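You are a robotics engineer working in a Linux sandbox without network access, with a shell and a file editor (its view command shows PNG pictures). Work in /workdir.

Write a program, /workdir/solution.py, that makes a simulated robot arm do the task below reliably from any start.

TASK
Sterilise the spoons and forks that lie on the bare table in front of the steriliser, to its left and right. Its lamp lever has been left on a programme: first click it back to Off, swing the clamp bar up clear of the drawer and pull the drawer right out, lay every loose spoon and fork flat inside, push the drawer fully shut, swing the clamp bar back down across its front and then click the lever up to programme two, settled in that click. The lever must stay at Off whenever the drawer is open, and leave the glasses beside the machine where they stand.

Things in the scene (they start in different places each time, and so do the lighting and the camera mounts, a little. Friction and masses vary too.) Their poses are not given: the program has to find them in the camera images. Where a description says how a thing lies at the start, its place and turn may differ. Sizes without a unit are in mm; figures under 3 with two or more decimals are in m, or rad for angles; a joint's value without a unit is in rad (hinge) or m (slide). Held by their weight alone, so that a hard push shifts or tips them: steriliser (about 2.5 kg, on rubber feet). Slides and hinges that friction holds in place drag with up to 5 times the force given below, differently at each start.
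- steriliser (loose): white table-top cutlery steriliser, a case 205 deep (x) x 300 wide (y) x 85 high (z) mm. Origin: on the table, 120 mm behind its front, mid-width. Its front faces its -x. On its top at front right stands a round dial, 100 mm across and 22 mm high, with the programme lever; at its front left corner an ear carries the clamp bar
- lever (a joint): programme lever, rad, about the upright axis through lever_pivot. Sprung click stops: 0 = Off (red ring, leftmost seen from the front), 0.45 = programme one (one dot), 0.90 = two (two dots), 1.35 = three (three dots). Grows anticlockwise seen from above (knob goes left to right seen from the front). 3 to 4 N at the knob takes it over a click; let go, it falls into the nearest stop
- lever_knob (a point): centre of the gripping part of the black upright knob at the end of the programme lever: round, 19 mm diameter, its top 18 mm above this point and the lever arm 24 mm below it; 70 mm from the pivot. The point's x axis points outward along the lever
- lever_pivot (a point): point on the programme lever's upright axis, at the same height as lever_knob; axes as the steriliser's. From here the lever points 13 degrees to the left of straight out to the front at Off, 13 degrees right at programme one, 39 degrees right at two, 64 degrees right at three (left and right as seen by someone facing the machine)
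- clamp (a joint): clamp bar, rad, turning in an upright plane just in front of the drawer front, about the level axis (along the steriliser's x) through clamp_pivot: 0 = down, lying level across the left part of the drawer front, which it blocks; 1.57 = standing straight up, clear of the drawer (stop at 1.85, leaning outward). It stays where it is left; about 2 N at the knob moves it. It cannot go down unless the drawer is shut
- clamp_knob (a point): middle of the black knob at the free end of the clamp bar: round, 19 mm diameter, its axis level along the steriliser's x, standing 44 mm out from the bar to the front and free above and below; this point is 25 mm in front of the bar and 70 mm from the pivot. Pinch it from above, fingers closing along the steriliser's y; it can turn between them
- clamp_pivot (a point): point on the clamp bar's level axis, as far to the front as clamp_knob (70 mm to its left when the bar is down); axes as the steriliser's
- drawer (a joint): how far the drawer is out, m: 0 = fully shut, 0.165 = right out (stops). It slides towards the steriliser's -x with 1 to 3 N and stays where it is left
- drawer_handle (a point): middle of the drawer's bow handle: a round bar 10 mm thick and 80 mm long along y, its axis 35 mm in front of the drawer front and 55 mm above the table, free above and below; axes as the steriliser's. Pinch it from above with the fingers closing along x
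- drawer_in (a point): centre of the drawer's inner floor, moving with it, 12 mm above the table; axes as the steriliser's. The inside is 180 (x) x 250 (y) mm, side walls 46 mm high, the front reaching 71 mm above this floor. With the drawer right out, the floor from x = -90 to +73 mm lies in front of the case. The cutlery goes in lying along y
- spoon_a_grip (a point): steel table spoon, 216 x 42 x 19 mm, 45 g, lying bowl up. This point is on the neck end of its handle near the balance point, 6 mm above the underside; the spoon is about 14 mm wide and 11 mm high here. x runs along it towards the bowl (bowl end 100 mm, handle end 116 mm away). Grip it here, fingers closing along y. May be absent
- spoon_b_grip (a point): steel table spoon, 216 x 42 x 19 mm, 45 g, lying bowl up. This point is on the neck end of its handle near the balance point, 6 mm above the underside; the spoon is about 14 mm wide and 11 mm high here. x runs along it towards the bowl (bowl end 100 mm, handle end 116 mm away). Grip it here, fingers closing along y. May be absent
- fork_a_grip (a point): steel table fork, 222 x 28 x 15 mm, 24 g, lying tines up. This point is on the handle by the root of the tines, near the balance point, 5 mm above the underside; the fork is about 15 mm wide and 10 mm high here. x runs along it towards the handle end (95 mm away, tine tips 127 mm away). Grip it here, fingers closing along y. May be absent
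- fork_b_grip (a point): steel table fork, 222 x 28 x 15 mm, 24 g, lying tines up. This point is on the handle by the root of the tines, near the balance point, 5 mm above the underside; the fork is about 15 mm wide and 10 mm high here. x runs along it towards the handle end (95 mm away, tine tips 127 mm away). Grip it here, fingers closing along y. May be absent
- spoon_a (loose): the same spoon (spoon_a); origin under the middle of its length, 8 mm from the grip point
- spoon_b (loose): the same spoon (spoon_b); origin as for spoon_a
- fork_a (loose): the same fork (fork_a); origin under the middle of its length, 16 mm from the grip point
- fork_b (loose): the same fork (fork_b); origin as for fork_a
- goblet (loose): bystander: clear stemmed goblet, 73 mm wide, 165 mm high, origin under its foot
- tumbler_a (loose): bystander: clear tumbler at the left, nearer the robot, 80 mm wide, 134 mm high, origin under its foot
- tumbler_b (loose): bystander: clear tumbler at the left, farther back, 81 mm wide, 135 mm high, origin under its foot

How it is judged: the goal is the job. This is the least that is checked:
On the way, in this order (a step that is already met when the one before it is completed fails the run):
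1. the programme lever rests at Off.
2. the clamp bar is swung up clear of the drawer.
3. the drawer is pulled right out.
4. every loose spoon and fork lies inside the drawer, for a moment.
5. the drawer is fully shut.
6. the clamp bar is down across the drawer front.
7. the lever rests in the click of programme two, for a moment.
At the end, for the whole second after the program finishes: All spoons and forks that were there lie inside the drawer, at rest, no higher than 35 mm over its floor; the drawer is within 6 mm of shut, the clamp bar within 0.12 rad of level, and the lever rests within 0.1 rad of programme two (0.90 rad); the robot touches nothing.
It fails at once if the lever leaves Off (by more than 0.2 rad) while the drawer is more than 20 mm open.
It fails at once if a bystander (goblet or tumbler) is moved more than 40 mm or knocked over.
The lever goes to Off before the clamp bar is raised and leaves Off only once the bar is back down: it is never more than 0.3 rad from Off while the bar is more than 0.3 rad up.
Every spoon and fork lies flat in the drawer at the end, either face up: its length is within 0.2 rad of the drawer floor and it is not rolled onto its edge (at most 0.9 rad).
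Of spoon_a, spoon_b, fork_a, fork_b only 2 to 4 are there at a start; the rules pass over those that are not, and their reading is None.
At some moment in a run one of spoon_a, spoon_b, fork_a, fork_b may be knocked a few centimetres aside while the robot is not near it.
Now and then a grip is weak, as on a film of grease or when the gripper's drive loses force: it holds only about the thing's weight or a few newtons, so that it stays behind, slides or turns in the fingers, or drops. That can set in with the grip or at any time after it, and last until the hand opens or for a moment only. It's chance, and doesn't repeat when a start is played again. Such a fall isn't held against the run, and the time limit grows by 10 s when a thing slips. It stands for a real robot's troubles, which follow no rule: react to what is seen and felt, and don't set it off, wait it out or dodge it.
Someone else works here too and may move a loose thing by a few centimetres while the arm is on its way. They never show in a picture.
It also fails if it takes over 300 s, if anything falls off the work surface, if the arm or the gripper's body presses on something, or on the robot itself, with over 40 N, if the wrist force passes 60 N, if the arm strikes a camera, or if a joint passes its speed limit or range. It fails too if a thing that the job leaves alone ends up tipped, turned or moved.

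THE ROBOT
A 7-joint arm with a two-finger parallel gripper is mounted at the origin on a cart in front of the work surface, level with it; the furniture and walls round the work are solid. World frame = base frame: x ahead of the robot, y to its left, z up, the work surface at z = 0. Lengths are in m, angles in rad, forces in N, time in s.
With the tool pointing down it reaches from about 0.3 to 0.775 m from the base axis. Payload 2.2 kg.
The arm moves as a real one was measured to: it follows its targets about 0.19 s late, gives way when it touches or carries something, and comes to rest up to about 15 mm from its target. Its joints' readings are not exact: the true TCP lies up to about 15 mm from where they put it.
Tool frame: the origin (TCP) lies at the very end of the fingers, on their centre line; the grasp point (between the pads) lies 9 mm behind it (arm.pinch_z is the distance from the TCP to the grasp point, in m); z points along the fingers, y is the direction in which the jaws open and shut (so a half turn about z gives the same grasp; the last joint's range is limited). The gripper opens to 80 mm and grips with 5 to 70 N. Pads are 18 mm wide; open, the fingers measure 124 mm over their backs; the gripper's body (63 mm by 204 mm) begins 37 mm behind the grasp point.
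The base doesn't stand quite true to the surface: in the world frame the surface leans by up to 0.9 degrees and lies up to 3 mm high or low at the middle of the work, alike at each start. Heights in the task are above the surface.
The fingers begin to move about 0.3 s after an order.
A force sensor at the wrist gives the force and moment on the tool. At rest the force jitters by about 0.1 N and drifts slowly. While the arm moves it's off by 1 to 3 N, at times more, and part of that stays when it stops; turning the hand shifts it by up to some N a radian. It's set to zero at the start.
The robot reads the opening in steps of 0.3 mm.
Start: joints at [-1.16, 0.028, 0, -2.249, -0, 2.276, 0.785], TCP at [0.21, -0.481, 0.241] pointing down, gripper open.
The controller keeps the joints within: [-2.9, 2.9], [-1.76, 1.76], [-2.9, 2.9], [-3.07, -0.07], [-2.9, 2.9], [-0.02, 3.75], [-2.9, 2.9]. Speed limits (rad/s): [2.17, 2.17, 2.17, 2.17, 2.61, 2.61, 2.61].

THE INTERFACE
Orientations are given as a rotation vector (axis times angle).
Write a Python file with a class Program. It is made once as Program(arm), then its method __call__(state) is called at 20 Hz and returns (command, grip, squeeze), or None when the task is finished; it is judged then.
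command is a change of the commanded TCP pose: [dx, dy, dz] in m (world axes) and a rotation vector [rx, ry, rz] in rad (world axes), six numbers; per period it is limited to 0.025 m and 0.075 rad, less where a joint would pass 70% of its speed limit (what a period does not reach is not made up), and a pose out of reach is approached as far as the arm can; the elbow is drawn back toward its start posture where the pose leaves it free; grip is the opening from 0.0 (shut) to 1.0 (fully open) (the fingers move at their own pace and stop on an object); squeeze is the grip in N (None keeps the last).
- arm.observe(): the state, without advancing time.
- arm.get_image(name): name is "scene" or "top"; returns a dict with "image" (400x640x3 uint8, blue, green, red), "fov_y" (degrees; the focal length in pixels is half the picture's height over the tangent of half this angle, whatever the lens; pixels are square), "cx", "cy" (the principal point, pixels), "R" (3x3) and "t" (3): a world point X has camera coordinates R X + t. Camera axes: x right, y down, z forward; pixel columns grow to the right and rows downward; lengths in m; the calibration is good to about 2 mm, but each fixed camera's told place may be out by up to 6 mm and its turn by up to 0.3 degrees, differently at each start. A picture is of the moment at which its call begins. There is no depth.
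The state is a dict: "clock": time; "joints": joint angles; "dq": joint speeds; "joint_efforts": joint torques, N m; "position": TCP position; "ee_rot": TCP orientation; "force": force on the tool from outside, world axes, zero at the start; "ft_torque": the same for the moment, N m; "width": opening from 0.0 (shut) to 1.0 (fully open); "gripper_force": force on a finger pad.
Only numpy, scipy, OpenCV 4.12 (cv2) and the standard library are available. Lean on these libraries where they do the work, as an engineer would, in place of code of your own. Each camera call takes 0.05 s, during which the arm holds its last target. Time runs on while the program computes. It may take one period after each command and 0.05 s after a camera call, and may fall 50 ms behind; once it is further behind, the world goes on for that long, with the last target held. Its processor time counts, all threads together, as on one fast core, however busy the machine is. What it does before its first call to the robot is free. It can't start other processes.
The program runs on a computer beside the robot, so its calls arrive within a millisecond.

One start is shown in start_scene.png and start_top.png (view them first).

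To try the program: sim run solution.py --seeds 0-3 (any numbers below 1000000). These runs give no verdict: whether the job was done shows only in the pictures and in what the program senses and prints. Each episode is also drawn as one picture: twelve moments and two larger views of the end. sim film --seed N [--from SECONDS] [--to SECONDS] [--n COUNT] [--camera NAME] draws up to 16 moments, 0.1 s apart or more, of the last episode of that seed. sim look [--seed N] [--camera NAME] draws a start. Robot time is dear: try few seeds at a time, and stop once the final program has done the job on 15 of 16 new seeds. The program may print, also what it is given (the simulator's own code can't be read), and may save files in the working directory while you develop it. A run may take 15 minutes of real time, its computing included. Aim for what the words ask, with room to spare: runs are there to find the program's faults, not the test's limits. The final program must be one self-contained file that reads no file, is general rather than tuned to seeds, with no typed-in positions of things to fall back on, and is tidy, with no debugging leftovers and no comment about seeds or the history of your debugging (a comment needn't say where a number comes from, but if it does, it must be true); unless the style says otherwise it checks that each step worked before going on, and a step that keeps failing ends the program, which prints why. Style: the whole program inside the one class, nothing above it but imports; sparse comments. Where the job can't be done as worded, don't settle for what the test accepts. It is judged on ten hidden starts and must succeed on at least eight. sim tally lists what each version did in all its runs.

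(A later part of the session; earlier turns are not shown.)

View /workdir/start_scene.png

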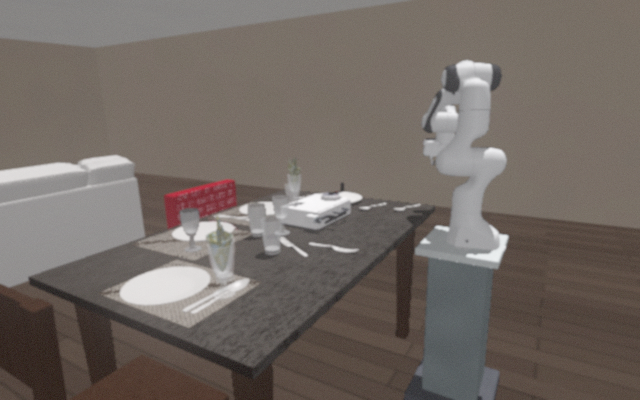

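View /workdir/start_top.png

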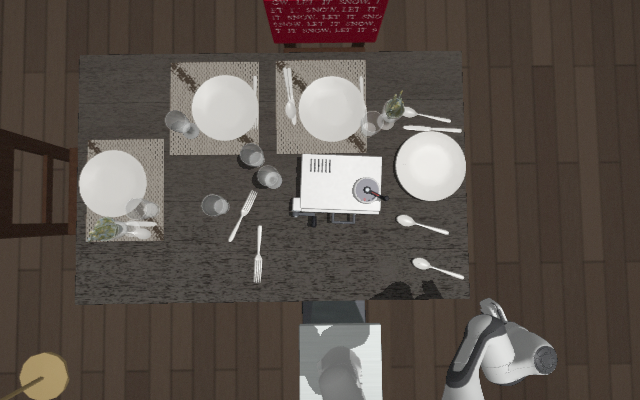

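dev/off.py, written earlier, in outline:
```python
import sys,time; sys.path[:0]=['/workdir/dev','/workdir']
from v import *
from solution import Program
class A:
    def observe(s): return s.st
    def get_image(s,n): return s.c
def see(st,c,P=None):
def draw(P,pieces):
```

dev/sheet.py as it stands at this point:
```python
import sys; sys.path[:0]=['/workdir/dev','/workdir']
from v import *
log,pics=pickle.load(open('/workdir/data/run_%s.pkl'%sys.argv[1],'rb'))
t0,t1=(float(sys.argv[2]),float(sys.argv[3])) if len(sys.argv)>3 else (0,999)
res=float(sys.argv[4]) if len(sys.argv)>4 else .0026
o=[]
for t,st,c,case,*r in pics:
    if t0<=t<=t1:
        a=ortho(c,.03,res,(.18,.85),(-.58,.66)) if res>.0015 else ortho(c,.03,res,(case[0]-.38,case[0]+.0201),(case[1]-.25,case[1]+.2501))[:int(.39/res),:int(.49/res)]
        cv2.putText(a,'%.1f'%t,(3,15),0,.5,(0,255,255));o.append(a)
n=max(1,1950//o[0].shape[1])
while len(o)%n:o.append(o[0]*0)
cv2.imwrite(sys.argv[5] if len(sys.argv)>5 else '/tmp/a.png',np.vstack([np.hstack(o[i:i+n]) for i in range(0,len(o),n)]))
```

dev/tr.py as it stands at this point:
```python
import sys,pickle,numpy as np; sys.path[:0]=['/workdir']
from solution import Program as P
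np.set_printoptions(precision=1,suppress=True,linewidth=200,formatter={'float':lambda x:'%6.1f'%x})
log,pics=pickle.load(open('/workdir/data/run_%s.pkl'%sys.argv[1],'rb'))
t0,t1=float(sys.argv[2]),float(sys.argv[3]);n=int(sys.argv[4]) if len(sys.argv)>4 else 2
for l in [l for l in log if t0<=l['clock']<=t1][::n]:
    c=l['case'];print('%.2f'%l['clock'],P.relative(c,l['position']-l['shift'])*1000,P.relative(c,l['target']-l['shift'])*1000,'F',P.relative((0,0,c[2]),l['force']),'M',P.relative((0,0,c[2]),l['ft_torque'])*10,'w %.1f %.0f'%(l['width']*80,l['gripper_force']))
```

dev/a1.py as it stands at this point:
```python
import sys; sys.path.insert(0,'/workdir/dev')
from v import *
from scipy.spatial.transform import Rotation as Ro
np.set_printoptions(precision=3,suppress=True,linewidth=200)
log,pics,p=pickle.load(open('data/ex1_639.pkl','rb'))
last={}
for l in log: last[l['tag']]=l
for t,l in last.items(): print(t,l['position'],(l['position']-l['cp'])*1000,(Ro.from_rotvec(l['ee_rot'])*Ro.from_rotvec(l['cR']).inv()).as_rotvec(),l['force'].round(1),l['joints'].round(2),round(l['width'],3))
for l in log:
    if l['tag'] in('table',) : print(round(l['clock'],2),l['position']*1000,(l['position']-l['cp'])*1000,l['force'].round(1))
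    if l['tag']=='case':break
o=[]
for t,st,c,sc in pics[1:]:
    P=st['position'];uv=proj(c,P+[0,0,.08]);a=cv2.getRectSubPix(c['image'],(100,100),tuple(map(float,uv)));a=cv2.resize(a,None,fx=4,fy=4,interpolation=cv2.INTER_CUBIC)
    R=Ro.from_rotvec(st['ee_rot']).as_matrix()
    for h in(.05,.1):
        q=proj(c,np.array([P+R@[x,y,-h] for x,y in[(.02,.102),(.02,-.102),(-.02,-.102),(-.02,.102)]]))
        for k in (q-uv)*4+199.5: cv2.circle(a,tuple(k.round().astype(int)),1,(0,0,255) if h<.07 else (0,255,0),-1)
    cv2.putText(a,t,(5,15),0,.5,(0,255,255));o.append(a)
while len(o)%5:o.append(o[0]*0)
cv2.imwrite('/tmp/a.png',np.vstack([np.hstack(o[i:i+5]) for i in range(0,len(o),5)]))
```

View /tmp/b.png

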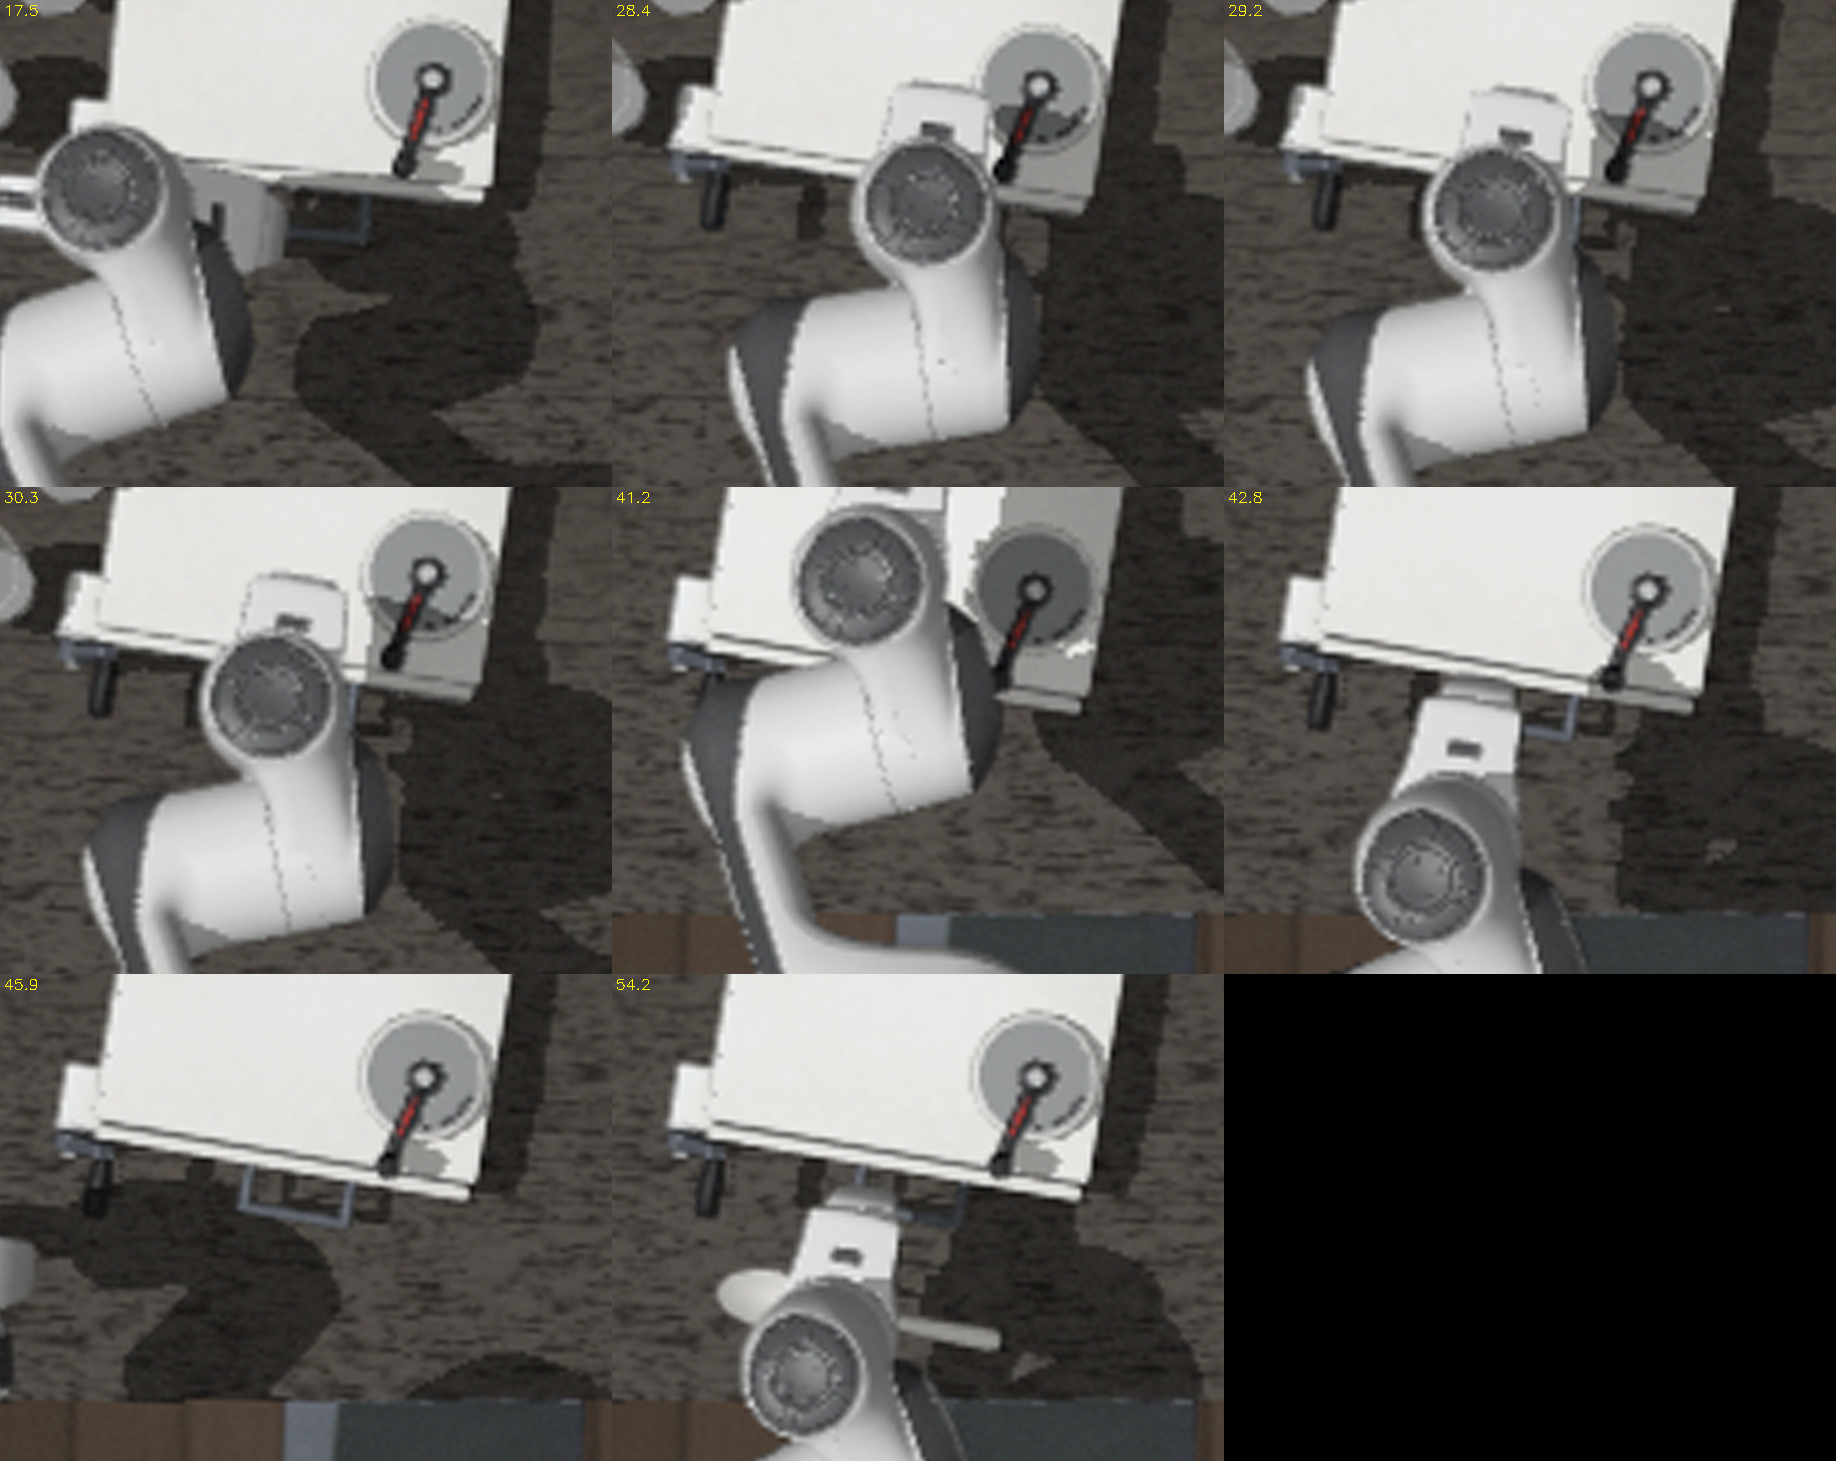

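```bash
cd /workdir; cat > dev/hand.py <<'E'
import sys; sys.path[:0]=['/workdir/dev','/workdir']
from off import *
from scipy.spatial.transform import Rotation as Ro
o=[]
def show(st,c,shift,t):
    R=Ro.from_rotvec(st['ee_rot']).as_matrix();P=st['position']-shift
    X,Y=np.meshgrid(np.arange(.06,-.06,-.0005),np.arange(-.125,.125,.0005),indexing='ij')
    uv=proj(c,P+np.stack([X,Y,X*0-.085],-1)@R.T).astype(np.float32);a=cv2.remap(c['image'],uv[...,0],uv[...,1],cv2.INTER_CUBIC)
    for x in(-.02,0,.02):a[int(round((.06-x)/.0005)),::4]=(0,0,255)
    for y in(-.1,0,.1):a[::4,int(round((.125+y)/.0005))]=(0,0,255)
    cv2.putText(a,t,(3,15),0,.5,(0,255,255));o.append(a)
for n,ts in(('674_-1',(4,16.6,17.7,44.1)),('747_86',(17.5,16.3,42.8,54.2))):
    log,pics=pickle.load(open('data/run_%s.pkl'%n,'rb'))
    for t in ts:
        p=min(pics,key=lambda p:abs(p[0]-t));show(p[1],p[2],p[4],n+' %.1f'%p[0])
    for p in pics[:16]:print(round(p[0],1),p[1]['position'],p[4]*1000,round(p[6],2),Ro.from_rotvec(p[1]['ee_rot']).as_matrix()[:2,2])
P=None
for t,st,c,sc in pickle.load(open('data/ex1_639.pkl','rb'))[1]:
    P=see(st,c,P)
    if t in('m5','m6','cknob'):show(st,c,P.shift,t)
tile(o,4,'/tmp/a.png')
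E
python3 dev/hand.py
```

View /tmp/a.png

```text
0.0 [ 0.2098 -0.4817  0.242 ] [ 0.8335 -8.1023  0.    ] -0.44 [ 0.0007 -0.0015]
4.0 [0.5846 0.0015 0.137 ] [ 4.0269 -6.632   0.    ] -0.85 [-0.0166  0.0085]
8.8 [ 0.5878 -0.1565  0.1821] [ 3.5966 -7.9065  1.5436] -0.73 [-0.0065 -0.0155]
16.6 [0.498  0.0685 0.1616] [ 4.3257 -5.6481  1.5436] -0.87 [-0.0171  0.0101]
17.7 [0.4979 0.0701 0.1616] [ 4.2428 -5.7181  1.5436] -0.87 [-0.0161  0.0076]
29.0 [ 0.5129 -0.0382  0.1618] [ 4.4082 -6.7139  1.5436] -0.84 [-0.0128 -0.0101]
30.4 [0.5015 0.0064 0.1622] [ 4.1437 -6.4053  1.5436] -0.85 [-0.0121 -0.0027]
31.5 [0.5015 0.0064 0.1622] [ 4.1993 -6.3561  1.5436] -0.85 [-0.0118 -0.0027]
42.5 [0.45   0.0165 0.1942] [ 3.2949 -5.722   1.5436] -0.87 [ 0.0182 -0.0024]
44.1 [0.2804 0.0115 0.1954] [ 3.0687 -4.6942  1.5436] -0.75 [ 0.0077 -0.007 ]
46.8 [ 0.3799 -0.295   0.1281] [ 3.5649 -8.3718  1.5436] -0.45 [-0.0213 -0.0033]
54.7 [ 0.2603 -0.0886  0.1118] [ 5.9928 -6.3736  1.5436] -0.59 [ 0.0101 -0.0012]
58.3 [ 0.2911 -0.0808  0.2032] [ 3.9082 -5.4639  1.5436] -0.52 [0.0257 0.0079]
61.0 [ 0.4372 -0.3764  0.1345] [ 2.2145 -6.9352  1.5436] -0.44 [0.0002 0.0192]
0.0 [ 0.2098 -0.4817  0.242 ] [-4.2343 -0.5405  0.    ] -0.47 [ 0.0007 -0.0016]
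4.6 [0.6561 0.1118 0.1366] [-3.4042 -1.4477  0.    ] -0.84 [-0.0156 -0.0049]
9.2 [ 0.6218 -0.0209  0.185 ] [-2.8027 -1.6147  3.7469] -0.76 [-0.0146 -0.0168]
16.4 [0.583  0.1957 0.1636] [-2.8758 -1.5924  3.7469] -0.8 [-0.02    0.0076]
17.5 [0.5833 0.1948 0.1633] [-2.7095 -1.2722  3.7469] -0.77 [-0.0173  0.0003]
28.4 [0.5765 0.0875 0.1639] [-3.0893 -1.6682  3.7469] -0.82 [-0.014   0.0069]
29.2 [0.5733 0.1104 0.1644] [-2.966  -1.7353  3.7469] -0.83 [-0.0117  0.0025]
30.3 [0.5739 0.1081 0.1644] [-3.0464 -1.6231  3.7469] -0.83 [-0.0104 -0.0037]
41.2 [0.5288 0.1323 0.1972] [-3.4418 -1.764   3.7469] -0.86 [ 0.0239 -0.0117]
42.8 [0.3592 0.1572 0.1985] [-3.1727 -0.5059  3.7469] -0.77 [-0.0116 -0.0179]
45.9 [0.3887 0.4121 0.1292] [-3.0597 -1.0391  3.7469] -0.57 [-0.0246 -0.0044]
54.2 [0.3359 0.1724 0.1052] [-2.7902 -0.1472  3.7469] -0.74 [-0.0119 -0.0185]
59.6 [0.3617 0.164  0.1987] [-3.5092 -0.6786  3.7469] -0.78 [ 0.019  -0.0008]
62.7 [0.3609 0.5194 0.1289] [-3.7203 -3.0501  3.7469] -0.42 [-0.0244 -0.0076]
71.0 [0.3311 0.1469 0.1054] [-2.7543 -0.2722  3.7469] -0.73 [-0.0133 -0.0169]
78.8 [0.3645 0.1609 0.1957] [-2.9453 -0.6719  3.7469] -0.8 [ 0.0135 -0.0065]
```

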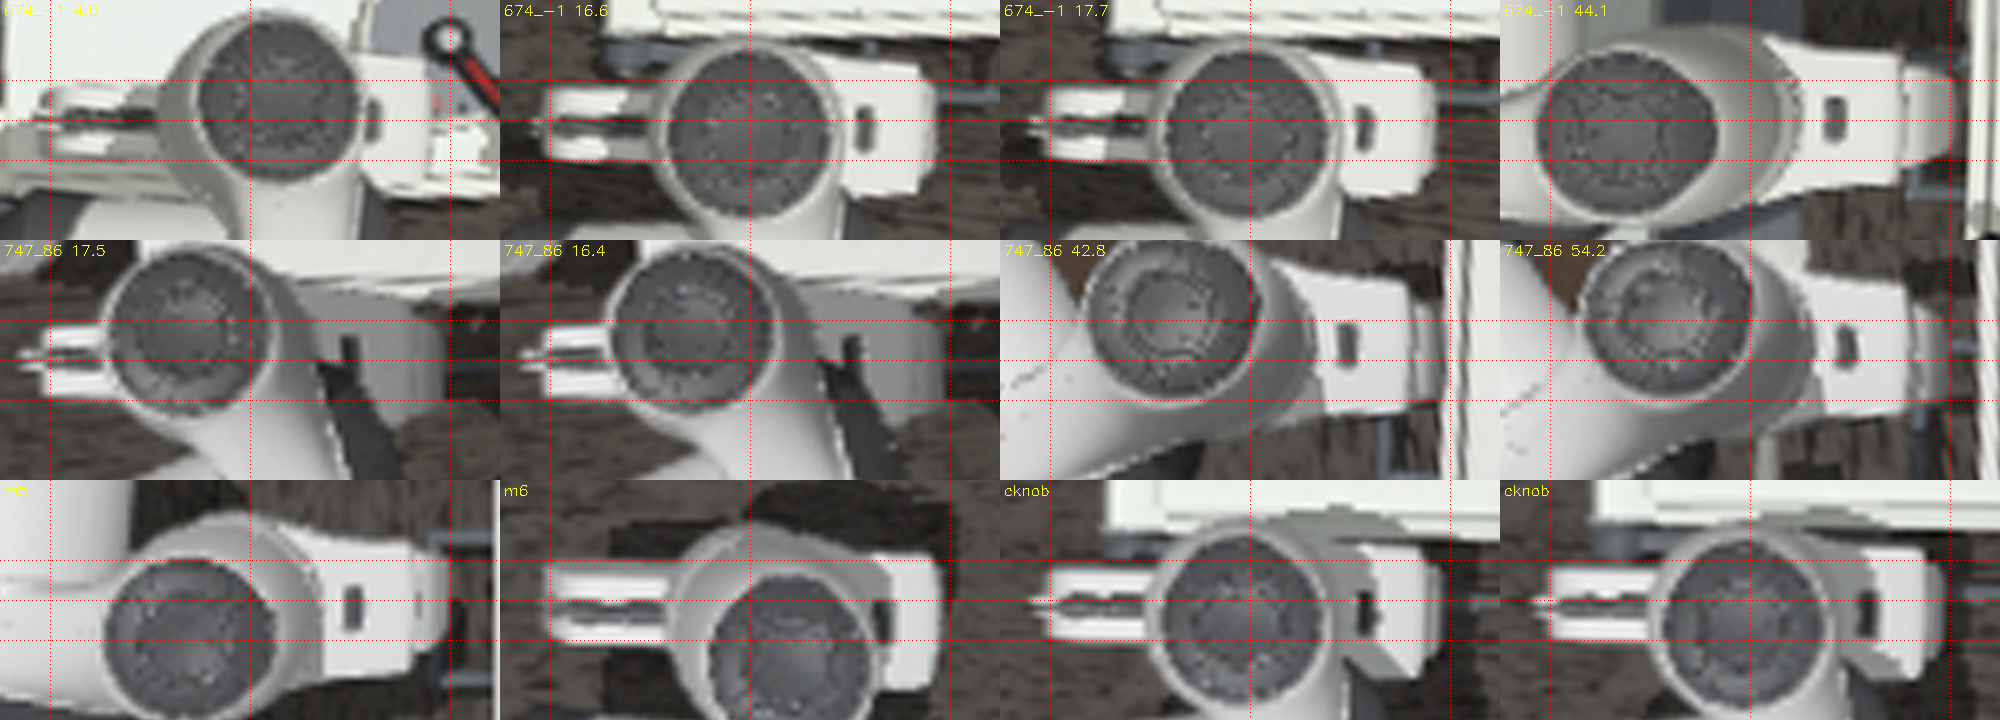

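```bash
cd /workdir; cat > dev/cl.py <<'E'
import sys; sys.path[:0]=['/workdir/dev','/workdir']
from off import *
o=[]
L=[(d['st'],d['top'][0]) for d in caps]
for n,ts in(('674_-1',(30.4,46.8)),('747_86',(30.3,41.2,45.9,98.2,200,216))):
    log,pics=pickle.load(open('data/run_%s.pkl'%n,'rb'))
    L+=[min(pics,key=lambda p:abs(p[0]-t))[1:3] for t in ts]
for st,c in L:
    P=see(st,c);g=P.on_case(P.mesh(np.arange(-.11,-.21,-.0005),np.arange(.2,.06,-.0005),.07))
    im=c['image'].astype(np.float32);ch=[P.sample(g,im[...,k]) for k in range(3)]
    a=np.clip(np.stack(ch,-1)*2,0,255);b=np.clip(128+(ch[0]-ch[2])/(P.sample(g)+10)*500,0,255)
    o.append(np.vstack([a,np.stack([b]*3,-1)]).astype(np.uint8))
tile(o,6,'/tmp/a.png')
def fk(q):
    T=np.eye(4);F=[]
    for (a,d,al),t in zip([(0,.333,0),(0,0,-1),(0,.316,1),(.0825,0,1),(-.0825,.384,-1),(0,0,1),(.088,0,1)],q):
        ca,sa=np.cos(al*np.pi/2),np.sin(al*np.pi/2);ct,s=np.cos(t),np.sin(t)
        T=T@np.array([[ct,-s,0,a],[s*ca,ct*ca,-sa,-d*sa],[s*sa,ct*sa,ca,d*ca],[0,0,0,1]]);F.append(T)
    return F
o=[]
S=[(3,(0,0,z),.075) for z in(-.05,0,.05)]+[(3,(-.08,.08,0),.07)]+[(4,(0,0,-.22),.065),(4,(0,.04,-.16),.06),(4,(0,.08,-.1),.045),(4,(0,.085,-.05),.05),(4,(0,.08,0),.058),(4,(0,0,0),.06),(5,(.05,0,0),.06)]+[(6,(0,0,z),.052) for z in(-.05,0,.05,.1)]+[(6,(.042,.042,.075),.045)]+[(6,(y*.707,y*.707,.14),.036) for y in(-.08,-.04,.04,.075)]
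for t,st,c,sc in pickle.load(open('data/ex1_639.pkl','rb'))[1][1:]:
    F=fk(st['joints']);print((F[6]@[0,0,.2192,1])[:3]-st['position'])
    a=cv2.resize(c['image'],None,fx=3,fy=3)
    for k,p,r in S:
        X=(F[k]@[*p,1])[:3];uv=proj(c,X)*3+1;cv2.circle(a,tuple(uv.round().astype(int)),int(r*365*3/(c['R']@X+c['t'])[2]),(0,0,255))
    o.append(cv2.getRectSubPix(a,(400,400),tuple(map(float,proj(c,st['position']+[0,0,.15])*3+[0,60]))))
tile(o,5,'/tmp/b.png')
E
python3 dev/cl.py
```

View /tmp/a.png

View /tmp/b.png

```text
[-0. -0.  0.]
[-0. -0. -0.]
[-0. -0. -0.]
[-0. -0.  0.]
[-0. -0.  0.]
[ 0. -0. -0.]
[-0. -0. -0.]
[ 0. -0.  0.]
[ 0. -0. -0.]
[ 0. -0. -0.]
[ 0. -0. -0.]
[ 0. -0.  0.]
[ 0. -0. -0.]
[ 0. -0. -0.]
[ 0. -0. -0.]
```

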